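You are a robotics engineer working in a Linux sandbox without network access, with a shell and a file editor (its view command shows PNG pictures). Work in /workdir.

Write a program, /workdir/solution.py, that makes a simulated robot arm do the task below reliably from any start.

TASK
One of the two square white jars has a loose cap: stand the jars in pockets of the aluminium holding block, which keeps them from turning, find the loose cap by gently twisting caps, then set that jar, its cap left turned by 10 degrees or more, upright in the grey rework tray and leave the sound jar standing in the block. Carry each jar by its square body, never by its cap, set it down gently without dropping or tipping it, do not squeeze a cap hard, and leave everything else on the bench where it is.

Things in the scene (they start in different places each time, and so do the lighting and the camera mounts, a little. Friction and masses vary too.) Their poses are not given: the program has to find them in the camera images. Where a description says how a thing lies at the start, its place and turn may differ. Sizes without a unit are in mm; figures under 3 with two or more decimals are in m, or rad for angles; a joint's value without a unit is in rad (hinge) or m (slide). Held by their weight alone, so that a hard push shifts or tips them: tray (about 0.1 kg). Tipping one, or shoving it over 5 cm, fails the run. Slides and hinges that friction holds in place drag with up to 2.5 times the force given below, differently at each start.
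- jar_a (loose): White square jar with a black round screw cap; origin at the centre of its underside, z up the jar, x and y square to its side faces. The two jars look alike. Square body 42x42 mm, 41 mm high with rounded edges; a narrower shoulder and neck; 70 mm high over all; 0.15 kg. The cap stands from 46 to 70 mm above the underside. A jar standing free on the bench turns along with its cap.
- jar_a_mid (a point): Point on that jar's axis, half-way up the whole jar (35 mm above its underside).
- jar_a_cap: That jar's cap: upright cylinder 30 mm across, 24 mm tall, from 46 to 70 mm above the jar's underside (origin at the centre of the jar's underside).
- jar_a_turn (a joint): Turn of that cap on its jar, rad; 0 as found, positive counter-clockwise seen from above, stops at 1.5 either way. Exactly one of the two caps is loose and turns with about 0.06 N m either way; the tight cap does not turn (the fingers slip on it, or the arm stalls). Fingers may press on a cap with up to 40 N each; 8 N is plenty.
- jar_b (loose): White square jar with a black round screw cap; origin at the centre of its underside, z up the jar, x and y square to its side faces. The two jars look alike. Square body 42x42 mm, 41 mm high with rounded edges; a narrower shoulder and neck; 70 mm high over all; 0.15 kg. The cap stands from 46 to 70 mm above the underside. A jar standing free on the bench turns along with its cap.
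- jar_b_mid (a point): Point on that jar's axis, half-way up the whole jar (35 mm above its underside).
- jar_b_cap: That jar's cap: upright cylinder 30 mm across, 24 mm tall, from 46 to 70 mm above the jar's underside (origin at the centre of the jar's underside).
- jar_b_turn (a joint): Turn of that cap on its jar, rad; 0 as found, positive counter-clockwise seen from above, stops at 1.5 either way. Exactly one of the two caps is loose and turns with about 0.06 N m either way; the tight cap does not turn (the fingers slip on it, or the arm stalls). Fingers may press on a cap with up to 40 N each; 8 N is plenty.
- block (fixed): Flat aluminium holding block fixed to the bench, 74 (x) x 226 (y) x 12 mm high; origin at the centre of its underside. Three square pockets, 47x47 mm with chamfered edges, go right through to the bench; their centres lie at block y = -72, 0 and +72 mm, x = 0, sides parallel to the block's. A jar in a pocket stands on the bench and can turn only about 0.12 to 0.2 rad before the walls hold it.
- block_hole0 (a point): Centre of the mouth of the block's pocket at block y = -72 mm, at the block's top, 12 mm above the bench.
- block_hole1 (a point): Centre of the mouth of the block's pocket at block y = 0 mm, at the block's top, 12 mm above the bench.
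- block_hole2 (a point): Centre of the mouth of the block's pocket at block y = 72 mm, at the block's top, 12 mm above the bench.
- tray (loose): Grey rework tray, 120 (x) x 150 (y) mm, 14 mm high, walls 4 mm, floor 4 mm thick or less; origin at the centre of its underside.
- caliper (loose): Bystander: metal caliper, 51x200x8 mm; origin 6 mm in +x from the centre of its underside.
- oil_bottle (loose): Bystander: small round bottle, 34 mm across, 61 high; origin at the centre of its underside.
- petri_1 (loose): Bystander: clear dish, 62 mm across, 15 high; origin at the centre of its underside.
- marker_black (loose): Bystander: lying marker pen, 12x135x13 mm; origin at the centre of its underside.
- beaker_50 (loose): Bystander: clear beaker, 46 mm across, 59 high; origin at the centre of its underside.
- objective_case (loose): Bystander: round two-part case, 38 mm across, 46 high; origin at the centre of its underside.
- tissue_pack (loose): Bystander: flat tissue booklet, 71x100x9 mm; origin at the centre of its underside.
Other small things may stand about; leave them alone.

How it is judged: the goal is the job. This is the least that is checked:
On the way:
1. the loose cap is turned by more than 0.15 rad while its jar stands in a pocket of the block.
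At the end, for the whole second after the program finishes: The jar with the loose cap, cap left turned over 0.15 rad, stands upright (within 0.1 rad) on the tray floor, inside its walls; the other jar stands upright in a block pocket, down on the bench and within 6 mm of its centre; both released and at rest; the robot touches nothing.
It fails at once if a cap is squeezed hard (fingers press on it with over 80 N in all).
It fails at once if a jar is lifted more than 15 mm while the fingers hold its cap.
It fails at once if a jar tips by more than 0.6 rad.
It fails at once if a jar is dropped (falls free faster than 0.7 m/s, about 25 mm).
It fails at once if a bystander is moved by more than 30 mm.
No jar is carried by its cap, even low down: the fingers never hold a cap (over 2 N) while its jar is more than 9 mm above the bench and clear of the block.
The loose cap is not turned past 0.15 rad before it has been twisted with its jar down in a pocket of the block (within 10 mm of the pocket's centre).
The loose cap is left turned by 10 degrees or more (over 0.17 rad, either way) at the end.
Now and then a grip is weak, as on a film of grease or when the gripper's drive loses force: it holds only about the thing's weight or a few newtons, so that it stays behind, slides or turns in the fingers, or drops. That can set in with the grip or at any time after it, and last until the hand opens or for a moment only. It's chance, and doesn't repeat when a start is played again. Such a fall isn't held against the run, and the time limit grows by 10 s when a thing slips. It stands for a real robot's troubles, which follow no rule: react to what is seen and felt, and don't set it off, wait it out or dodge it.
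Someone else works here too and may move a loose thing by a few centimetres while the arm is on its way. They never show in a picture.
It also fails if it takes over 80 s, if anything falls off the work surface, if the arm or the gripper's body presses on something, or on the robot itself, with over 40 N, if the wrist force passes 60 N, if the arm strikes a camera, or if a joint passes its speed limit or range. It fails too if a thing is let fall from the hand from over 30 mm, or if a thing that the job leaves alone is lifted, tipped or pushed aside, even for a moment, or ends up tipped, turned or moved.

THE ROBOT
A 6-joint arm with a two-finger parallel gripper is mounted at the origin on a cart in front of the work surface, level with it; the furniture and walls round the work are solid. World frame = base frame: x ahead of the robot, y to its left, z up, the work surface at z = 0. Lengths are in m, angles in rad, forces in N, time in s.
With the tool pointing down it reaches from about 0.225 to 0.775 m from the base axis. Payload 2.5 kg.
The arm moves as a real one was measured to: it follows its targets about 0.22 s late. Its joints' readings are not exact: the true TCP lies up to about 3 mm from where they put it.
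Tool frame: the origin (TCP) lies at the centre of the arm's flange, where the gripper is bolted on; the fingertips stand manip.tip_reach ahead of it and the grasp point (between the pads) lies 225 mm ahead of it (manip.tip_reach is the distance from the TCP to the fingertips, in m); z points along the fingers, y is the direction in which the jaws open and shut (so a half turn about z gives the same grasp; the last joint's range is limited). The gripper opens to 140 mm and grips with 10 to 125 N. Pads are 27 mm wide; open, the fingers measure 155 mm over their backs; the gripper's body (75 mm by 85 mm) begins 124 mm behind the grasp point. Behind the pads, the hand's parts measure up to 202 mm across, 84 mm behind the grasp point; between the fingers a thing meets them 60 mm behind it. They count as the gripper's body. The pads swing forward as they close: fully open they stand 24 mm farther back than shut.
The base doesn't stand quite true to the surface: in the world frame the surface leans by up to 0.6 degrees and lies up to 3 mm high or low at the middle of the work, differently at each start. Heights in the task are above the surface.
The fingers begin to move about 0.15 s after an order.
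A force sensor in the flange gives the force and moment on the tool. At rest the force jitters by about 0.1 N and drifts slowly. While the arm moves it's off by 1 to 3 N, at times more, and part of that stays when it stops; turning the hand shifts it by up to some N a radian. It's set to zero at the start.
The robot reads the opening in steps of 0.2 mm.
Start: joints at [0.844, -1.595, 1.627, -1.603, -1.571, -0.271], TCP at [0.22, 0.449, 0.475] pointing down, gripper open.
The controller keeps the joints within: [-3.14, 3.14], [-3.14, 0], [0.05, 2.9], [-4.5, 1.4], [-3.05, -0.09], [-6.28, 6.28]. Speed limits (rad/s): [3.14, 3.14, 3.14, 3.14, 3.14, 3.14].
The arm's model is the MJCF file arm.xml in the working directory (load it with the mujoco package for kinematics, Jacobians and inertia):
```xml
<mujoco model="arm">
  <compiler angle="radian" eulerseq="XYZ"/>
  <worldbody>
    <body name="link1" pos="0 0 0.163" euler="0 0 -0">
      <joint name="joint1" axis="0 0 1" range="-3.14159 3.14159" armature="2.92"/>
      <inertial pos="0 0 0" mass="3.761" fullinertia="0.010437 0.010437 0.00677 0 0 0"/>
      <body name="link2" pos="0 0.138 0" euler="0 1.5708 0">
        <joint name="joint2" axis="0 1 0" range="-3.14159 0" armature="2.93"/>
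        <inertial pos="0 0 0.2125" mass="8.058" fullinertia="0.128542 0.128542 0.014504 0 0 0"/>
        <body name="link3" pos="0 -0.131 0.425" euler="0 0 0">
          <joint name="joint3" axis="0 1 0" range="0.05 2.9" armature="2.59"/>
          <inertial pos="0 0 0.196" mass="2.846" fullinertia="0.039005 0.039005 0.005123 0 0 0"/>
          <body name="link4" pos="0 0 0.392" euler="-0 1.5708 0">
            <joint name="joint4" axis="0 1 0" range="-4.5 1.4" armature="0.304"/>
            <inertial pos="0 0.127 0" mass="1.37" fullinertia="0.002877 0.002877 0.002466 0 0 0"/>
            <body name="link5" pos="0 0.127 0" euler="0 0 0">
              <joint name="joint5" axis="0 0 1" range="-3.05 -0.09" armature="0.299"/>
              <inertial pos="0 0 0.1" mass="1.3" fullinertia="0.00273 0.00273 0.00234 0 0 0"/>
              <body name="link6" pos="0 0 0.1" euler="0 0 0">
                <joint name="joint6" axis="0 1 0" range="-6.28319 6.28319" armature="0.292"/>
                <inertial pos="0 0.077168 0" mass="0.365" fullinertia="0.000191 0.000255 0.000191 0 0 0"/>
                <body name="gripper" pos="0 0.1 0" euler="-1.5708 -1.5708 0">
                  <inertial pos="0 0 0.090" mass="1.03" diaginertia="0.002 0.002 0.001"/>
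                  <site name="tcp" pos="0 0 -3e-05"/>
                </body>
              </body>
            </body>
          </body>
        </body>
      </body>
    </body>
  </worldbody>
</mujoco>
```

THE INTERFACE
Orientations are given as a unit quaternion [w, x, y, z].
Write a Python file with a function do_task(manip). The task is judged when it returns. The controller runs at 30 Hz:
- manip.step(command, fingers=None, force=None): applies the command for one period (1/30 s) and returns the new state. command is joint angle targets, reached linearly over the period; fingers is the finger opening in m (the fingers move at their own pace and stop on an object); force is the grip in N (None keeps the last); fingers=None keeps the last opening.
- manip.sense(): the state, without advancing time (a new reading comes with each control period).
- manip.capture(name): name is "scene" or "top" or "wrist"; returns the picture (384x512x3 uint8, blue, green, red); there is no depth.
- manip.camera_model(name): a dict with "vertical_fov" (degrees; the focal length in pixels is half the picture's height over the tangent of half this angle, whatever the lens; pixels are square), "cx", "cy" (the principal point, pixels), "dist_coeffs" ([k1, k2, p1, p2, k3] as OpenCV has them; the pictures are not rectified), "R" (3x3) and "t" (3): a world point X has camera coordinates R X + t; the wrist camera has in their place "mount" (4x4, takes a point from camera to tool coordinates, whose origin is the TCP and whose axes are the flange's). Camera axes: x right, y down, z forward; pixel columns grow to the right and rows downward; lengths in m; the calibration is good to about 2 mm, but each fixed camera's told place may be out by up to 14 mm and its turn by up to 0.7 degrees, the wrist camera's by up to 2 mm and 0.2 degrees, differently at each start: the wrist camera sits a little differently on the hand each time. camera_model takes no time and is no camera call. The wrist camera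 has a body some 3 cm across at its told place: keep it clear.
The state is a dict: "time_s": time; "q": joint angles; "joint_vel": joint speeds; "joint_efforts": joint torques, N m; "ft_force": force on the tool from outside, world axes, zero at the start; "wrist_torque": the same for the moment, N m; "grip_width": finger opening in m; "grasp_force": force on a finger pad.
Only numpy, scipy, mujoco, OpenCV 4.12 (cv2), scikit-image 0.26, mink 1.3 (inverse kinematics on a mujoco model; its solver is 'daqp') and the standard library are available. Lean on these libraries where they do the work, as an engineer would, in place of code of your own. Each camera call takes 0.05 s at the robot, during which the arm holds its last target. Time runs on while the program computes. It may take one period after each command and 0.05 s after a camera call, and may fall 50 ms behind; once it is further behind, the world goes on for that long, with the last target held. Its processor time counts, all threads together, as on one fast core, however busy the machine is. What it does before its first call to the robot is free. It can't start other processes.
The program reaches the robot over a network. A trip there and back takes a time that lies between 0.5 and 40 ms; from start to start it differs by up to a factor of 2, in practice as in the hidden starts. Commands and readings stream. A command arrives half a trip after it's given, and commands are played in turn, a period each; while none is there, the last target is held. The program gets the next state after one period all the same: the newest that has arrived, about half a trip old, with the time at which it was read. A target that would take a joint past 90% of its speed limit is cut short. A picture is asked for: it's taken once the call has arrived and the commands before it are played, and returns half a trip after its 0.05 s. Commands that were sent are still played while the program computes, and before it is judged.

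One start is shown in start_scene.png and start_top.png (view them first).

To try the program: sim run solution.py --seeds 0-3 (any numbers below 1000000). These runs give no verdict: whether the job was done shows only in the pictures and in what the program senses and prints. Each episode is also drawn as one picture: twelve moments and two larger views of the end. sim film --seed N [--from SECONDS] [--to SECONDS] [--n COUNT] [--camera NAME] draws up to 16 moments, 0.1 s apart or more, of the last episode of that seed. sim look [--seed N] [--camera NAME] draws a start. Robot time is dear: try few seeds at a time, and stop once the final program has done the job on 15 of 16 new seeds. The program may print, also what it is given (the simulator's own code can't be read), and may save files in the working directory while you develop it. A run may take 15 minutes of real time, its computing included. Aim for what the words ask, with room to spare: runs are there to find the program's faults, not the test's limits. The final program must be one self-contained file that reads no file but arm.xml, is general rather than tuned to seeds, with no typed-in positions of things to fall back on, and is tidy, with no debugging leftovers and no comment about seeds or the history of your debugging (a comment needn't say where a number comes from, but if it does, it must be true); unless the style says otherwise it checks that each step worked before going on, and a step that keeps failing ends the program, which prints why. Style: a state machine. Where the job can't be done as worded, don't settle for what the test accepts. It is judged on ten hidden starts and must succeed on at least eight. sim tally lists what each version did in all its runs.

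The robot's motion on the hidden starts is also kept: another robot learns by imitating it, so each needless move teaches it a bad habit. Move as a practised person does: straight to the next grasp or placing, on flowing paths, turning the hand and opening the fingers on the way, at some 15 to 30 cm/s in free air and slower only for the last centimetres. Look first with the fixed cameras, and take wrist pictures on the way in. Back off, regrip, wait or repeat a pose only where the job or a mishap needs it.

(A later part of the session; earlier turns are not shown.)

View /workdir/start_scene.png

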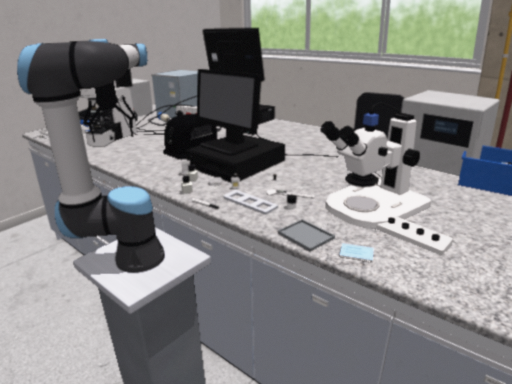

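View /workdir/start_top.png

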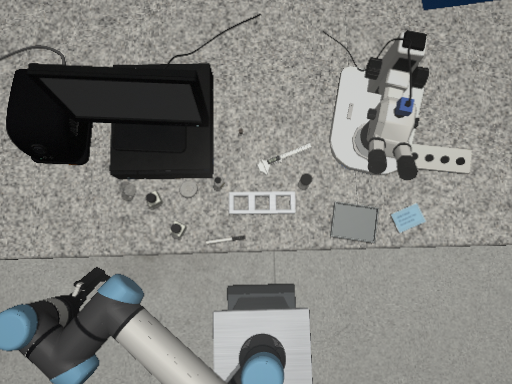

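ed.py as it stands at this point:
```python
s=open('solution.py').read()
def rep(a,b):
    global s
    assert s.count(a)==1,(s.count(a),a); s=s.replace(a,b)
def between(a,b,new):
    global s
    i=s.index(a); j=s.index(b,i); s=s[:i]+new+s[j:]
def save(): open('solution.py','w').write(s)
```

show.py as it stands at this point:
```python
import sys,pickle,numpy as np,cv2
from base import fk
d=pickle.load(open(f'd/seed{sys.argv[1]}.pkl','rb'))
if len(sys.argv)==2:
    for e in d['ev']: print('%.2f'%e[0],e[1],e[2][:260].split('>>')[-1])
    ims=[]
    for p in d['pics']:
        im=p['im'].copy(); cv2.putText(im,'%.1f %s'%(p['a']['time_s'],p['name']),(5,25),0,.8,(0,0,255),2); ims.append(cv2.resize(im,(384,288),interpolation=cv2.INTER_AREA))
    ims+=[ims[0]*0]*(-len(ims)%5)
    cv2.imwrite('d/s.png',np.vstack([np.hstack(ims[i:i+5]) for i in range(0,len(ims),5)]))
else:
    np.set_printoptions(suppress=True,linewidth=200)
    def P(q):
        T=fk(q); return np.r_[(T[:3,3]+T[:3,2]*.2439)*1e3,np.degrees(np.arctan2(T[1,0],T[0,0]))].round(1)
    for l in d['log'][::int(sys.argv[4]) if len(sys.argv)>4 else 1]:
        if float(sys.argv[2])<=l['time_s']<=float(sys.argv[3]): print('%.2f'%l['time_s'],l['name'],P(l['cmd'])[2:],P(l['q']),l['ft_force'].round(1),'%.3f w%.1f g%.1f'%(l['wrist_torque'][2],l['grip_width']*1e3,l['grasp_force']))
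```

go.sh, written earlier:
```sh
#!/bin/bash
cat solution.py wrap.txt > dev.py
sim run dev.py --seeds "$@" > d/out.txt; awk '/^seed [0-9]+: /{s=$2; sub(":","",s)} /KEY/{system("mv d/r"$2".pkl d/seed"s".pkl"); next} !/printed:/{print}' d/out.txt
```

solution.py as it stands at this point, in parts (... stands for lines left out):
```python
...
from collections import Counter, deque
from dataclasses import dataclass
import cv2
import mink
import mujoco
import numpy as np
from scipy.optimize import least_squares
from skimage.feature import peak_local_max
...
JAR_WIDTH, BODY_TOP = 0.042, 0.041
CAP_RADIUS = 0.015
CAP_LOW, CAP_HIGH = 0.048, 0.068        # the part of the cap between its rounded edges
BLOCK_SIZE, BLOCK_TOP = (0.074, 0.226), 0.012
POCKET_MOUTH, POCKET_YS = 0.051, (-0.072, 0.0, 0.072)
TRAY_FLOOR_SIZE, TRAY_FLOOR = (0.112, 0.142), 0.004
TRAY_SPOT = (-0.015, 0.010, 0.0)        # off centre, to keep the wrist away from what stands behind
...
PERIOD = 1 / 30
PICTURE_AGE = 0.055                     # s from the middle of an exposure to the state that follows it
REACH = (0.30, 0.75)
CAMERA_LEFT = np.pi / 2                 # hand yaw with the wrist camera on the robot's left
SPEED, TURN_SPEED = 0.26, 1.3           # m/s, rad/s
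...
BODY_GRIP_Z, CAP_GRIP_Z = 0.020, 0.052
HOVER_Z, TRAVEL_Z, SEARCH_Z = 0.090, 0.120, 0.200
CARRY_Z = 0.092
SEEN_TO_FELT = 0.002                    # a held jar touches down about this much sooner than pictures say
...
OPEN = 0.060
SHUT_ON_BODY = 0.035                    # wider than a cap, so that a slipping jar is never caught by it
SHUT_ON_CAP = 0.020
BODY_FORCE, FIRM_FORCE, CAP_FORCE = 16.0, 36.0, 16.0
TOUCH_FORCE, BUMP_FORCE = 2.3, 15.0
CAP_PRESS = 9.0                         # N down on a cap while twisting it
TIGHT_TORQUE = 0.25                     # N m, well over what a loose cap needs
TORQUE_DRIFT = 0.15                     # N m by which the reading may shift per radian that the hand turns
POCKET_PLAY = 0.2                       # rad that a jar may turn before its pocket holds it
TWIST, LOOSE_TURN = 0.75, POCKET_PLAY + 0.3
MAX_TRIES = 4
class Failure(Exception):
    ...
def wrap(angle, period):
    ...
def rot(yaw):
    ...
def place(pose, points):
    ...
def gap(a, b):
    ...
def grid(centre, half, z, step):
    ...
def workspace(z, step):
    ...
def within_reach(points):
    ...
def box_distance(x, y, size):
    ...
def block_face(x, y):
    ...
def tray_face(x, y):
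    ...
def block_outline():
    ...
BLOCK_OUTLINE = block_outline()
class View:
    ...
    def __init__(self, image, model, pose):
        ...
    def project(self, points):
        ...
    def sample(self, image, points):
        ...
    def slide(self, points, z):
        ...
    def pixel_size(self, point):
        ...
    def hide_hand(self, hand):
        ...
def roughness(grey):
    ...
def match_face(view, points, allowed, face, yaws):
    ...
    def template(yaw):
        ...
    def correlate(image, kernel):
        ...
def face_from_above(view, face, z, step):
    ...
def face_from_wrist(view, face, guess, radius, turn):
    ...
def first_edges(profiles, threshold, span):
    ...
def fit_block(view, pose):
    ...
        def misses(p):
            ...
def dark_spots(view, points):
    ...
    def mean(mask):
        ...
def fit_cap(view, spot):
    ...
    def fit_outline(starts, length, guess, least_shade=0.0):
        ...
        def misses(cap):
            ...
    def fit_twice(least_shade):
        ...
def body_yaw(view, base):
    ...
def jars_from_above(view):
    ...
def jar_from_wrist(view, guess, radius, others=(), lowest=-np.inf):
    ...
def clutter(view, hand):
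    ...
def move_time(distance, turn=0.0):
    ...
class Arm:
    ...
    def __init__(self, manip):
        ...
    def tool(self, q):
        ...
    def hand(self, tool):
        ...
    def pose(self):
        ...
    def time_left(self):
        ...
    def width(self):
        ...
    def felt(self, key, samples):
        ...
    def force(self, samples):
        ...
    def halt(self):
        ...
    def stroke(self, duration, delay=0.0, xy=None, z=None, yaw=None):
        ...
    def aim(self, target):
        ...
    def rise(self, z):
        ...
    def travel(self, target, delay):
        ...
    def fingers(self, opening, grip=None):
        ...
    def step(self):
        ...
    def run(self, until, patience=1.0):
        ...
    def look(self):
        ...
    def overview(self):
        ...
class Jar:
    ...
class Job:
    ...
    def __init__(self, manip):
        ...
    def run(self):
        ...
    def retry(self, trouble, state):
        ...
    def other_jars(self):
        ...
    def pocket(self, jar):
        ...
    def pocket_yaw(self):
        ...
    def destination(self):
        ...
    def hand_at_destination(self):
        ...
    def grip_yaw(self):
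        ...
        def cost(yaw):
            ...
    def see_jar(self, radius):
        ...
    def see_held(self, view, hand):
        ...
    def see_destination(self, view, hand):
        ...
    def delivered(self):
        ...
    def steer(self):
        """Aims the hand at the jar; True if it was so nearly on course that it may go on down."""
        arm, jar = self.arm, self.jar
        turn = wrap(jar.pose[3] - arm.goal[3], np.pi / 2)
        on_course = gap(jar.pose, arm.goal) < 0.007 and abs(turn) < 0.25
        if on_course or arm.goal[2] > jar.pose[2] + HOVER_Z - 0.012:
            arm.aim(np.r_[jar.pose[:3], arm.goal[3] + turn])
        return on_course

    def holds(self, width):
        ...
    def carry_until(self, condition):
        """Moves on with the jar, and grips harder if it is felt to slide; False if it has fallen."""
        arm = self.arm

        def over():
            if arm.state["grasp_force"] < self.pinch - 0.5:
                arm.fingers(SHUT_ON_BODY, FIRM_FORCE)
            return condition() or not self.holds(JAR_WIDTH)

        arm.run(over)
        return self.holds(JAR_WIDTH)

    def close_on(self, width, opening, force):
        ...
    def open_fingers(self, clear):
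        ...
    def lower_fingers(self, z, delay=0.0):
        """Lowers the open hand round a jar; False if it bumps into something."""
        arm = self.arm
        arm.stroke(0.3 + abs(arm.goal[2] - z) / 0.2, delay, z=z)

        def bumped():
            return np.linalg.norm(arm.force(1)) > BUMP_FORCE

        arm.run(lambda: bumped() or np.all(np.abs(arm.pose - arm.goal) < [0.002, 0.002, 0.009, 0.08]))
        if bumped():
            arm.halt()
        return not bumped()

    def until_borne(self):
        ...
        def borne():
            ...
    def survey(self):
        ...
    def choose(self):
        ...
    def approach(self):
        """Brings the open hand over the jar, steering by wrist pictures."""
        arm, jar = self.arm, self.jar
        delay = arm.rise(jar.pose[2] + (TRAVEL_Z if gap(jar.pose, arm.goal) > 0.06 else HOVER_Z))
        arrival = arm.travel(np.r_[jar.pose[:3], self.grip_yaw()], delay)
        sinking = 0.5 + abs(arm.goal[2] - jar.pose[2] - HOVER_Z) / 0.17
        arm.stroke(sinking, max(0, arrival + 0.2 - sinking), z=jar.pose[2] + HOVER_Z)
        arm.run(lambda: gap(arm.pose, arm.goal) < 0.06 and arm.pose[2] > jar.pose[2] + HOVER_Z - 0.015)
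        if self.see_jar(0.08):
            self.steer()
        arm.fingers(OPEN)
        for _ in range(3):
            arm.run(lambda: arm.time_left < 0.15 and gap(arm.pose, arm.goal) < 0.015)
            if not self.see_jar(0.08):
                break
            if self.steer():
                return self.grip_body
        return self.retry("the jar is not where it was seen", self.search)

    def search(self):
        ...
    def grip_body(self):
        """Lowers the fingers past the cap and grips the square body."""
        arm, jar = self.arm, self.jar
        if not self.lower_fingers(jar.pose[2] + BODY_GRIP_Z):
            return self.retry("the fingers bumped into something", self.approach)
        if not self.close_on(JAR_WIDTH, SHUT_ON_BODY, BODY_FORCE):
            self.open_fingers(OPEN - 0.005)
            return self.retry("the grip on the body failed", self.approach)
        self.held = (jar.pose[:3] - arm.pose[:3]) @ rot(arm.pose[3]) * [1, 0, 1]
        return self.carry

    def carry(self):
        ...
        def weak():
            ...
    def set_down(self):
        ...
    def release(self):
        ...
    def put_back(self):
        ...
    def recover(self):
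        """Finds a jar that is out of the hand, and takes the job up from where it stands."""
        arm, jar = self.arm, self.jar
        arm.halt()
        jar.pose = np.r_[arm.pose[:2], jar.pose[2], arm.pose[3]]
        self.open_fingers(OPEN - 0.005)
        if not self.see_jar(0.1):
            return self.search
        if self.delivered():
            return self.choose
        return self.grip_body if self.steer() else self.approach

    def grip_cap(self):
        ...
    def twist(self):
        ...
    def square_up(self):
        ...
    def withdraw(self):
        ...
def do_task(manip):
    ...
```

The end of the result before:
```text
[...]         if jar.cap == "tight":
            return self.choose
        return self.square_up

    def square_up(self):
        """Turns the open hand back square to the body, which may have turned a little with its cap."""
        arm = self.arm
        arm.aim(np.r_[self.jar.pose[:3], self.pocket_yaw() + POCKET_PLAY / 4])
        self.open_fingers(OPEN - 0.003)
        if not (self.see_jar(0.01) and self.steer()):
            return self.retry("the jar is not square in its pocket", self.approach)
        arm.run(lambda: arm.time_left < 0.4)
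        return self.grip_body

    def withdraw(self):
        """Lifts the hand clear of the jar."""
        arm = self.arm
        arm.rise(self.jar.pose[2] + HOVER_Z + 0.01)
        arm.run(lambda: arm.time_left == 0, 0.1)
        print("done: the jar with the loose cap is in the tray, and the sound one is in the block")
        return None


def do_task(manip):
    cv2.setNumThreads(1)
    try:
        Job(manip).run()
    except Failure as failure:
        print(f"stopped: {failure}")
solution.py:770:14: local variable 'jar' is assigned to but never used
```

```bash
cd /workdir; python - <<'E'
from ed import *
rep('''            self.open_fingers(OPEN - 0.005)
            return self.retry("the grip on the body failed", self.approach)''','''            return self.retry("the grip on the body failed", self.recover)''')
rep('''        arm, jar = self.arm, self.jar
        start, gripped''','''        arm = self.arm
        start, gripped''')
save()
E
python -m pyflakes solution.py; sed -n '1,/^# -* motion/p' solution.py | sed -n '1,62p;165,300p'; sim run solution.py --seeds 2000-2007 --film
```

```text
"""Stand two jars in the holding block, find the loose cap by twisting, and put that jar in the tray.

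The top camera gives the rough layout, wrist pictures taken on the way in give exact places, and the
flange sensor tells when a jar touches down and whether a cap turns. A pose is (x, y, z, yaw): for
the hand, of the point between the fingertips; for a jar, of the centre of its underside; for the
block and the tray, of the centre of the face seen from above.
"""
from collections import Counter, deque
from dataclasses import dataclass

import cv2
import mink
import mujoco
import numpy as np
from scipy.optimize import least_squares
from skimage.feature import peak_local_max

# The things (m).
JAR_WIDTH, BODY_TOP = 0.042, 0.041
CAP_RADIUS = 0.015
CAP_LOW, CAP_HIGH = 0.048, 0.068        # the part of the cap between its rounded edges
BLOCK_SIZE, BLOCK_TOP = (0.074, 0.226), 0.012
POCKET_MOUTH, POCKET_YS = 0.051, (-0.072, 0.0, 0.072)
TRAY_FLOOR_SIZE, TRAY_FLOOR = (0.112, 0.142), 0.004
TRAY_SPOT = (-0.015, 0.010, 0.0)        # off centre, to keep the wrist away from what stands behind

# The robot.
PERIOD = 1 / 30
PICTURE_AGE = 0.055                     # s from the middle of an exposure to the state that follows it
REACH = (0.30, 0.75)
CAMERA_LEFT = np.pi / 2                 # hand yaw with the wrist camera on the robot's left
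SPEED, TURN_SPEED = 0.26, 1.3           # m/s, rad/s

# Fingertip heights above the bench, and the height at which a jar's underside travels.
BODY_GRIP_Z, CAP_GRIP_Z = 0.020, 0.052
HOVER_Z, TRAVEL_Z, SEARCH_Z = 0.090, 0.120, 0.200
CARRY_Z = 0.092
SEEN_TO_FELT = 0.002                    # a held jar touches down about this much sooner than pictures say

# Gripping and feeling.
OPEN = 0.060
SHUT_ON_BODY = 0.035                    # wider than a cap, so that a slipping jar is never caught by it
SHUT_ON_CAP = 0.020
BODY_FORCE, FIRM_FORCE, CAP_FORCE = 16.0, 36.0, 16.0
TOUCH_FORCE, BUMP_FORCE = 2.3, 15.0
CAP_PRESS = 9.0                         # N down on a cap while twisting it
TIGHT_TORQUE = 0.25                     # N m, well over what a loose cap needs
TORQUE_DRIFT = 0.15                     # N m by which the reading may shift per radian that the hand turns
POCKET_PLAY = 0.2                       # rad that a jar may turn before its pocket holds it
TWIST, LOOSE_TURN = 0.75, POCKET_PLAY + 0.3
MAX_TRIES = 4


class Failure(Exception):
    """The job cannot go on."""


# ---------------------------------------------------------------- geometry

def wrap(angle, period):
    """The angle's equivalent within half a period of zero."""
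    return (angle + period / 2) % period - period / 2
        for front, half_width, low in ((0.024, 0.034, -0.025), (0.020, 0.085, 0.050)):
            corners = [[front, side * half_width, z] for side, z in ((-1, low), (1, low), (1, 0.16), (-1, 0.16))]
            polygon = np.stack(self.project(place(hand, corners)), axis=1).astype(np.int32)
            for image in (self.colour, self.grey):
                cv2.fillConvexPoly(image, polygon, (np.nan,) * 3)


def roughness(grey):
    """+1 on speckle and edges, -1 on plain surfaces, 0 where nothing is seen."""
    level = np.log(grey + 10)
    slope = cv2.Sobel(level, -1, 1, 0) ** 2 + cv2.Sobel(level, -1, 0, 1) ** 2
    plain = 0.2 ** 2
    return np.nan_to_num((slope - plain) / (slope + plain))


def match_face(view, points, allowed, face, yaws):
    """Pose and score (below 1) of the best match, at an allowed point, to a plain face with a rough border."""
    grey = view.sample(view.grey, points)
    local = grid((0, 0), (0.125, 0.125), 0, points[1, 0, 0] - points[0, 0, 0])

    def template(yaw):
        turned = local @ rot(yaw)
        distance = face(turned[..., 0], turned[..., 1])
        inside, border = distance < -0.004, np.abs(distance - 0.002) < 0.003
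        return (border / border.sum() - inside / inside.sum()) / 2

    def correlate(image, kernel):
        return cv2.filter2D(image.astype(np.float32), -1, kernel.astype(np.float32), borderType=cv2.BORDER_CONSTANT)

    rough = roughness(grey)
    weight = allowed / (correlate(np.isfinite(grey), np.abs(template(np.median(yaws)))) + 0.15)
    best_pose, best_score = None, -np.inf
    for yaw in yaws:
        score = correlate(rough, template(yaw)) * weight
        cell = np.unravel_index(score.argmax(), score.shape)
        if score[cell] > best_score:
            best_pose, best_score = np.r_[points[cell], yaw], score[cell]
    return best_pose, best_score


def face_from_above(view, face, z, step):
    """Pose and score of a face anywhere within reach in the top camera's picture."""
    points = workspace(z, step)
    return match_face(view, points, within_reach(points), face, np.radians(np.arange(-90, 90, 5)))


def face_from_wrist(view, face, guess, radius, turn):
    """Pose and score of a face within a distance and a turn of its guessed pose."""
    points = grid(guess, (radius + 0.07, radius + 0.115), guess[2], 0.002)
    near = np.linalg.norm(points - guess[:3], axis=2) < radius
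    return match_face(view, points, near, face, guess[3] + np.linspace(-turn, turn, 5))


def first_edges(profiles, threshold, span):
    """Fractional index of the first edge over the threshold in each colour profile; NaN if none.

    An edge lies half-way up to the level reached within `span` samples, which blur does not shift.
    """
    change = np.nan_to_num(np.linalg.norm(profiles - profiles[:, :1], axis=2))
    first = (change > threshold[:, None]).argmax(axis=1)[:, None]
    index = np.arange(change.shape[1])
    half = np.where(index <= first + span, change, 0).max(axis=1, keepdims=True) / 2
    past = (change > half).argmax(axis=1)[:, None]
    high, low = np.take_along_axis(change, past, 1), np.take_along_axis(change, past - 1, 1)
    return np.where(first > 0, past - (high - half) / (np.abs(high - low) + 1e-6), np.nan)[:, 0]


def fit_block(view, pose):
    """Refines the block's pose from where its top face's colour ends; None if too few edges fit."""
    points, normals = BLOCK_OUTLINE
    pixel = view.pixel_size(pose)
    offsets = np.arange(-0.005, 0.005, pixel / 2)
    height = pose[2]
    for _ in range(2):
        world, outward = place(pose, points), normals @ rot(pose[3]).T
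        profiles = view.sample(view.colour, world[:, None] + outward[:, None] * offsets[:, None])
        profiles[:, 0] = profiles[:, :3].mean(axis=1)
        edges = first_edges(profiles, 6 + 0.1 * profiles[:, 0].mean(axis=1), 5)
        found = np.isfinite(edges)
        if found.sum() < 60:
            return None
        seen = world[found] + outward[found] * (offsets[0] + edges[found] * pixel / 2)[:, None]

        def misses(p):
            local = (view.slide(seen, p[2]) - p[:3]) @ rot(p[3])
            across = ((local - points[found]) * normals[found]).sum(axis=1)
            return np.r_[(across - p[4]) / pixel, (p[2] - height) / 0.003, p[4] / 0.001]

        # The fifth unknown is how far glare or blur seems to move all edges outward.
        fit = least_squares(misses, np.r_[pose, 0], loss="cauchy", f_scale=0.7,
                            x_scale=[pixel, pixel, 4 * pixel, 0.01, pixel], ftol=1e-4)
        pose = fit.x[:4]
    fitting = np.abs(fit.fun[:-2]) < 1
    return pose if np.abs(normals[found][fitting, :2]).sum(axis=0).min() >= 15 else None


def dark_spots(view, points):
    """Centres of cap-sized dark spots with lighter surroundings."""
    step = points[1, 0, 0] - points[0, 0, 0]
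    grey = view.sample(view.grey, points)
    level = np.log(np.nan_to_num(grey) + 10)
    local = grid((0, 0), (0.025, 0.025), 0, step)
    radius, bearing = np.hypot(local[..., 0], local[..., 1]), np.arctan2(local[..., 1], local[..., 0])

    def mean(mask):
        return cv2.filter2D(level, -1, (mask / mask.sum()).astype(np.float32))

    ring = (radius > 0.017) & (radius < 0.025)
    sectors = [mean(ring & (np.cos(bearing - a) > 0.85)) for a in np.arange(6) * np.pi / 3]
    contrast = np.sort(sectors, axis=0)[1:4].mean(axis=0) - mean(radius < 0.013)
    cells = peak_local_max(contrast * (within_reach(points) & np.isfinite(grey)), threshold_abs=0.25,
                           min_distance=int(0.015 / step), num_peaks=12, exclude_border=False)
    return [points[tuple(cell)] for cell in cells]


def fit_cap(view, spot):
    """Fits an upright dark cylinder whose top is at the spot's height; None if there is none.

    Returns the centre of its top, its radius, and the number of outline points that fit.
    """
    pixel = view.pixel_size(spot)
    bearings = np.linspace(0, 2 * np.pi, 72, endpoint=False)
    outward = np.c_[np.cos(bearings), np.sin(bearings), 0 * bearings]
    drop = np.array([0, 0, CAP_HIGH - CAP_LOW])
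    span = np.clip(0.006 / pixel, 3, 10)

    def fit_outline(starts, length, guess, least_shade=0.0):
        steps = np.arange(0, length, pixel / 2)
        profiles = view.sample(view.grey, starts[:, None] + outward[:, None] * steps[:, None])
        profiles[:, 0] = shade = np.maximum(profiles[:, 0], least_shade)
        edges = first_edges(np.maximum(profiles, shade[:, None])[..., None], 10 + 0.15 * shade, span)
        found = np.isfinite(edges)
        if found.sum() < len(bearings) / 2:
            return None
        upper = starts[found] + outward[found] * edges[found, None] * pixel / 2
        side = (view.slide(upper, spot[2] - drop[2]) - upper)[:, :2]
seed 2000: ran (26.8 s, 0.42 s of it while the program computed)
  peaks (forces smoothed over 0.04 s; joint_speed as a share of its limit): {'wrist_N': 42.85, 'joint_speed': 0.36}; upsets: ['jar_a was moved 18 mm at 1.2 s']
  printed:
    16.0 s: the cap in pocket 1 is tight
    19.1 s: the cap in pocket 0 is loose
    20.7 s: the jar slipped as it was lifted
    done: the jar with the loose cap is in the tray, and the sound one is in the block
seed 2001: ran (39.14 s, 0.68 s of it while the program computed)
  peaks (forces smoothed over 0.04 s; joint_speed as a share of its limit): {'wrist_N': 21.92, 'joint_speed': 0.35}
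  printed:
    6.6 s: the jar caught on an edge
    8.1 s: the jar does not stand in its place
    10.5 s: the jar slipped as it was lifted
    19.0 s: the jar does not stand in its place
    31.2 s: the cap in pocket 1 is tight
    33.5 s: the grip on the cap failed
    35.0 s: the grip on the cap failed
    36.4 s: the grip on the cap failed
    stopped: the grip on the cap failed, 4 times
seed 2002: ran (25.69 s, 0.43 s of it while the program computed)
  peaks (forces smoothed over 0.04 s; joint_speed as a share of its limit): {'wrist_N': 15.94, 'joint_speed': 0.42}
  printed:
    15.5 s: the cap in pocket 1 is tight
    18.7 s: the cap in pocket 0 is loose
    done: the jar with the loose cap is in the tray, and the sound one is in the block
seed 2003: ran (25.08 s, 0.45 s of it while the program computed)
  peaks (forces smoothed over 0.04 s; joint_speed as a share of its limit): {'wrist_N': 20.59, 'joint_speed': 0.4}
  printed:
    10.6 s: the jar slipped as it was lifted
    18.2 s: the cap in pocket 1 is loose
    done: the jar with the loose cap is in the tray, and the sound one is in the block
seed 2004: ran (23.14 s, 0.44 s of it while the program computed)
  peaks (forces smoothed over 0.04 s; joint_speed as a share of its limit): {'wrist_N': 13.96, 'joint_speed': 0.54}; upsets: ['jar_a was moved 35 mm at 1.1 s']
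  printed:
    16.2 s: the cap in pocket 1 is loose
    done: the jar with the loose cap is in the tray, and the sound one is in the block
seed 2005: ran (24.65 s, 0.49 s of it while the program computed)
  peaks (forces smoothed over 0.04 s; joint_speed as a share of its limit): {'wrist_N': 17.54, 'joint_speed': 0.42}; upsets: ['jar_a was moved 27 mm at 1.5 s']
  printed:
    17.4 s: the cap in pocket 1 is loose
    done: the jar with the loose cap is in the tray, and the sound one is in the block
seed 2006: ran (26.52 s, 0.47 s of it while the program computed)
  peaks (forces smoothed over 0.04 s; joint_speed as a share of its limit): {'wrist_N': 15.4, 'joint_speed': 0.46}; upsets: ['jar_a was moved 24 mm at 1.4 s']
  printed:
    16.5 s: the cap in pocket 1 is tight
    19.7 s: the cap in pocket 0 is loose
    done: the jar with the loose cap is in the tray, and the sound one is in the block
seed 2007: ran (25.77 s, 0.42 s of it while the program computed)
  peaks (forces smoothed over 0.04 s; joint_speed as a share of its limit): {'wrist_N': 19.12, 'joint_speed': 0.42}; upsets: ['jar_a was moved 34 mm at 1.4 s']
  printed:
    15.5 s: the cap in pocket 1 is tight
    18.6 s: the cap in pocket 0 is loose
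    done: the jar with the loose cap is in the tray, and the sound one is in the block
seed 2000 drawn, picture: /workdir/pics/film_51_2000.png
seed 2001 drawn, picture: /workdir/pics/film_51_2001.png
seed 2002 drawn, picture: /workdir/pics/film_51_2002.png
seed 2003 drawn, picture: /workdir/pics/film_51_2003.png
seed 2004 drawn, picture: /workdir/pics/film_51_2004.png
seed 2005 drawn, picture: /workdir/pics/film_51_2005.png
seed 2006 drawn, picture: /workdir/pics/film_51_2006.png
seed 2007 drawn, picture: /workdir/pics/film_51_2007.png
8 run
```

View /workdir/pics/film_51_2001.png

```bash
cd /workdir; sim film --seed 2000 --from 20.2 --to 22.4 --n 12 --camera wrist; ./go.sh 2001; python show.py 2001 | head -60
```

View /workdir/d/s.png

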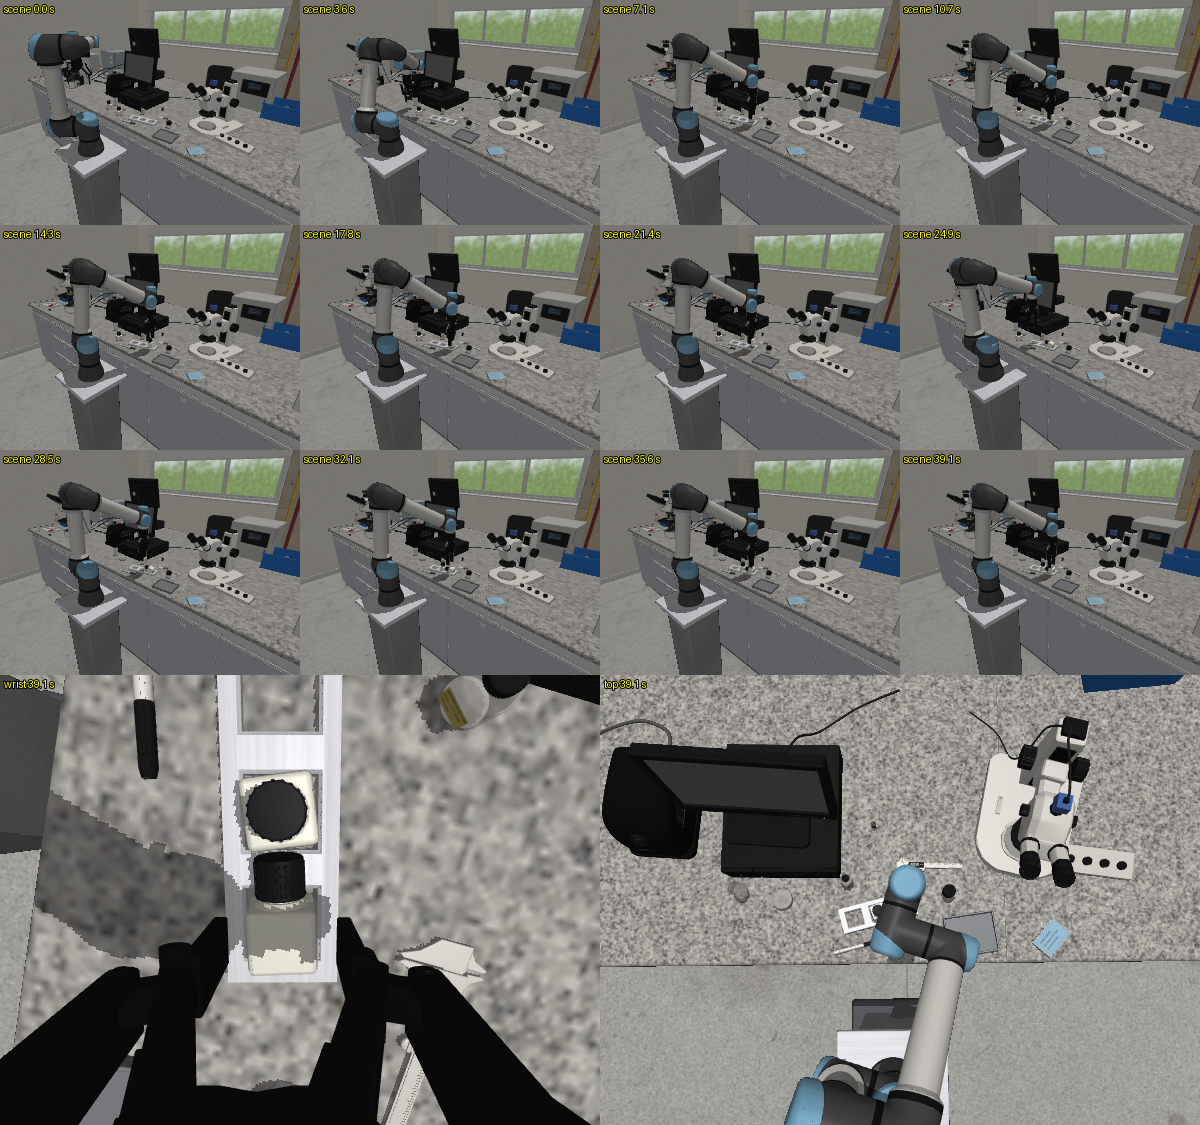

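```text
picture: /workdir/pics/part_2_2000.png
seed 2001: ran (28.95 s, 0.62 s of it while the program computed)
  peaks (forces smoothed over 0.04 s; joint_speed as a share of its limit): {'wrist_N': 19.99, 'joint_speed': 0.35}
    12.9 s: the jar caught on an edge
    14.1 s: the jar does not stand in its place
    16.5 s: the jar slipped as it was lifted
    18.4 s: the jar is not where it was seen
    19.4 s: no upright jar is in sight
    22.9 s: the grip on the body failed
    24.5 s: the grip on the body failed
    26.0 s: the grip on the body failed
    stopped: the grip on the body failed, 4 times
seed 2001 drawn, picture: /workdir/pics/film_52_2001.png
1 run
0.00 survey 
0.00    survey  [array([463.5, 441.1,   0. ,  88. ]), array([436.3, 271.5,   0. ,   0. ])] [495.  54.  12.  15.] [ 430. -215.    4.   10.]
0.00 choose 
0.00 approach 
1.61    see_jar True [464.5 430.8  -5.   76. ] hand [417.  443.6 141.1  86. ] goal [463.5 441.1  90.   88. ]
2.00    see_jar True [464.8 430.9  -5.   78. ] hand [460.6 437.2  99.8  83.1] goal [464.5 430.8  90.   76. ]
2.00 grip_body 
3.07 carry 
3.42    see_held True [ -0.   0. -22.]
5.37    see_held True [ -0.1  -0.  -22.1]
5.37    see_destination True [493.8  38.2   6.3  14.8] hand [510.   23.8 107.8 104.6]
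5.37 set_down 
5.98    see_held True [ -0.1   0.  -22.3]
5.98    see_destination True [493.9  39.1   7.1  14.7] hand [512.4 -29.8  72.9 104.8]
6.95    until_borne 0.0018217656129465472 [-4.6 -1.1 11. ]
6.95 release 
7.20    see_jar True [512.4 -30.7  -1.6  14. ] hand [512.2 -30.5  20.2 104.8] goal [512.1 -30.5  20.4 104.8]
7.20 choose 
7.20 approach 
8.89    see_jar True [436.7 261.4  -6.8  86. ] hand [447.  215.2 109.1  90.7] goal [435.  255.6  84.3  90. ]
9.21    see_jar True [436.6 260.8  -6.5  82. ] hand [437.3 252.1  94.5  88.7] goal [436.7 261.4  84.3  86. ]
9.21 grip_body 
10.21 carry 
10.56    see_held True [  0.6  -0.1 -18.6]
11.74    see_held True [  0.2   0.1 -19.6]
11.74    see_destination True [494.4  38.1   5.1  15.1] hand [486.   72.9 106.5 103.4]
11.74 set_down 
12.30    see_held True [  0.3   0.1 -19.2]
12.30    see_destination True [493.7  39.4   5.4  14.6] hand [494.6  38.4  74.9 105.1]
12.90    until_borne 0.010734609012484714 [-1.5 -0.9  4.9]
12.95    see_held True [  0.4   0.1 -19.7]
12.95 set_down 
13.17    see_held True [  0.8  -0.1 -20.6]
13.17    see_destination True [493.9  39.4   8.2  14.7] hand [493.6  39.2  26.4 104.7]
13.80    until_borne 0.008389298961831798 [-3.8  1.2 12.8]
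13.85    see_held True [  0.8  -0.  -21.9]
13.85 release 
14.10    see_jar False [493.9  39.4  -1.8  14.7] hand [494.1  38.8  25.7 104.7] goal [494.1  38.7  27.2 104.7]
14.10 recover 
14.24    see_jar True [490.6  50.5  -6.8  12. ] hand [494.1  38.7  26.7 104.7] goal [494.1  38.8  25.7 104.7]
14.24 approach 
14.89    see_jar True [491.3  49.1  -6.8  14. ] hand [492.9  44.3  74.9 103.2] goal [490.6  50.5  83.2 102. ]
15.14    see_jar True [491.1  49.2  -6.8  14. ] hand [491.1  49.3  82.2 102.6] goal [491.3  49.1  83.2 104. ]
15.14 grip_body 
16.18 carry 
16.52    see_held True [ -4.9   1.7 -32.2]
16.52 put_back 
17.23    until_borne -0.004869246818971967 [-1.2 -1.9 -0.9]
17.23 recover 
17.51    see_jar True [490.8  58.3  -2.   10. ] hand [491.2  49.2  25.4 104. ] goal [491.2  49.3  25.4 104. ]
17.51 approach 
18.17    see_jar True [485.   84.2  10.4  12. ] hand [491.5  53.4  78.6 101.8] goal [490.8  58.3  88.  100. ]
18.35    see_jar True [484.9  84.8  11.   14. ] hand [491.   56.9  86.  100.5] goal [490.8  58.3  88.  100. ]
18.40    see_jar True [485.   85.   11.1  14. ] hand [490.9  57.4  86.7 100.3] goal [490.8  58.3  88.  100. ]
18.45    see_jar True [485.   84.9  10.7  14. ] hand [490.9  57.7  87.2 100.2] goal [490.8  58.3  88.  100. ]
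18.45 search 
19.37    see_jar False [485.   84.9  10.7  14. ] hand [491.3  58.2 193.9 100. ] goal [490.8  58.3 200.  100. ]
19.37 search 
20.19    see_jar True [477.9  82.9  17.1  16. ] hand [432.8  51.3 200.3 100. ] goal [427.   50.7 200.  100. ]
20.19 approach
```

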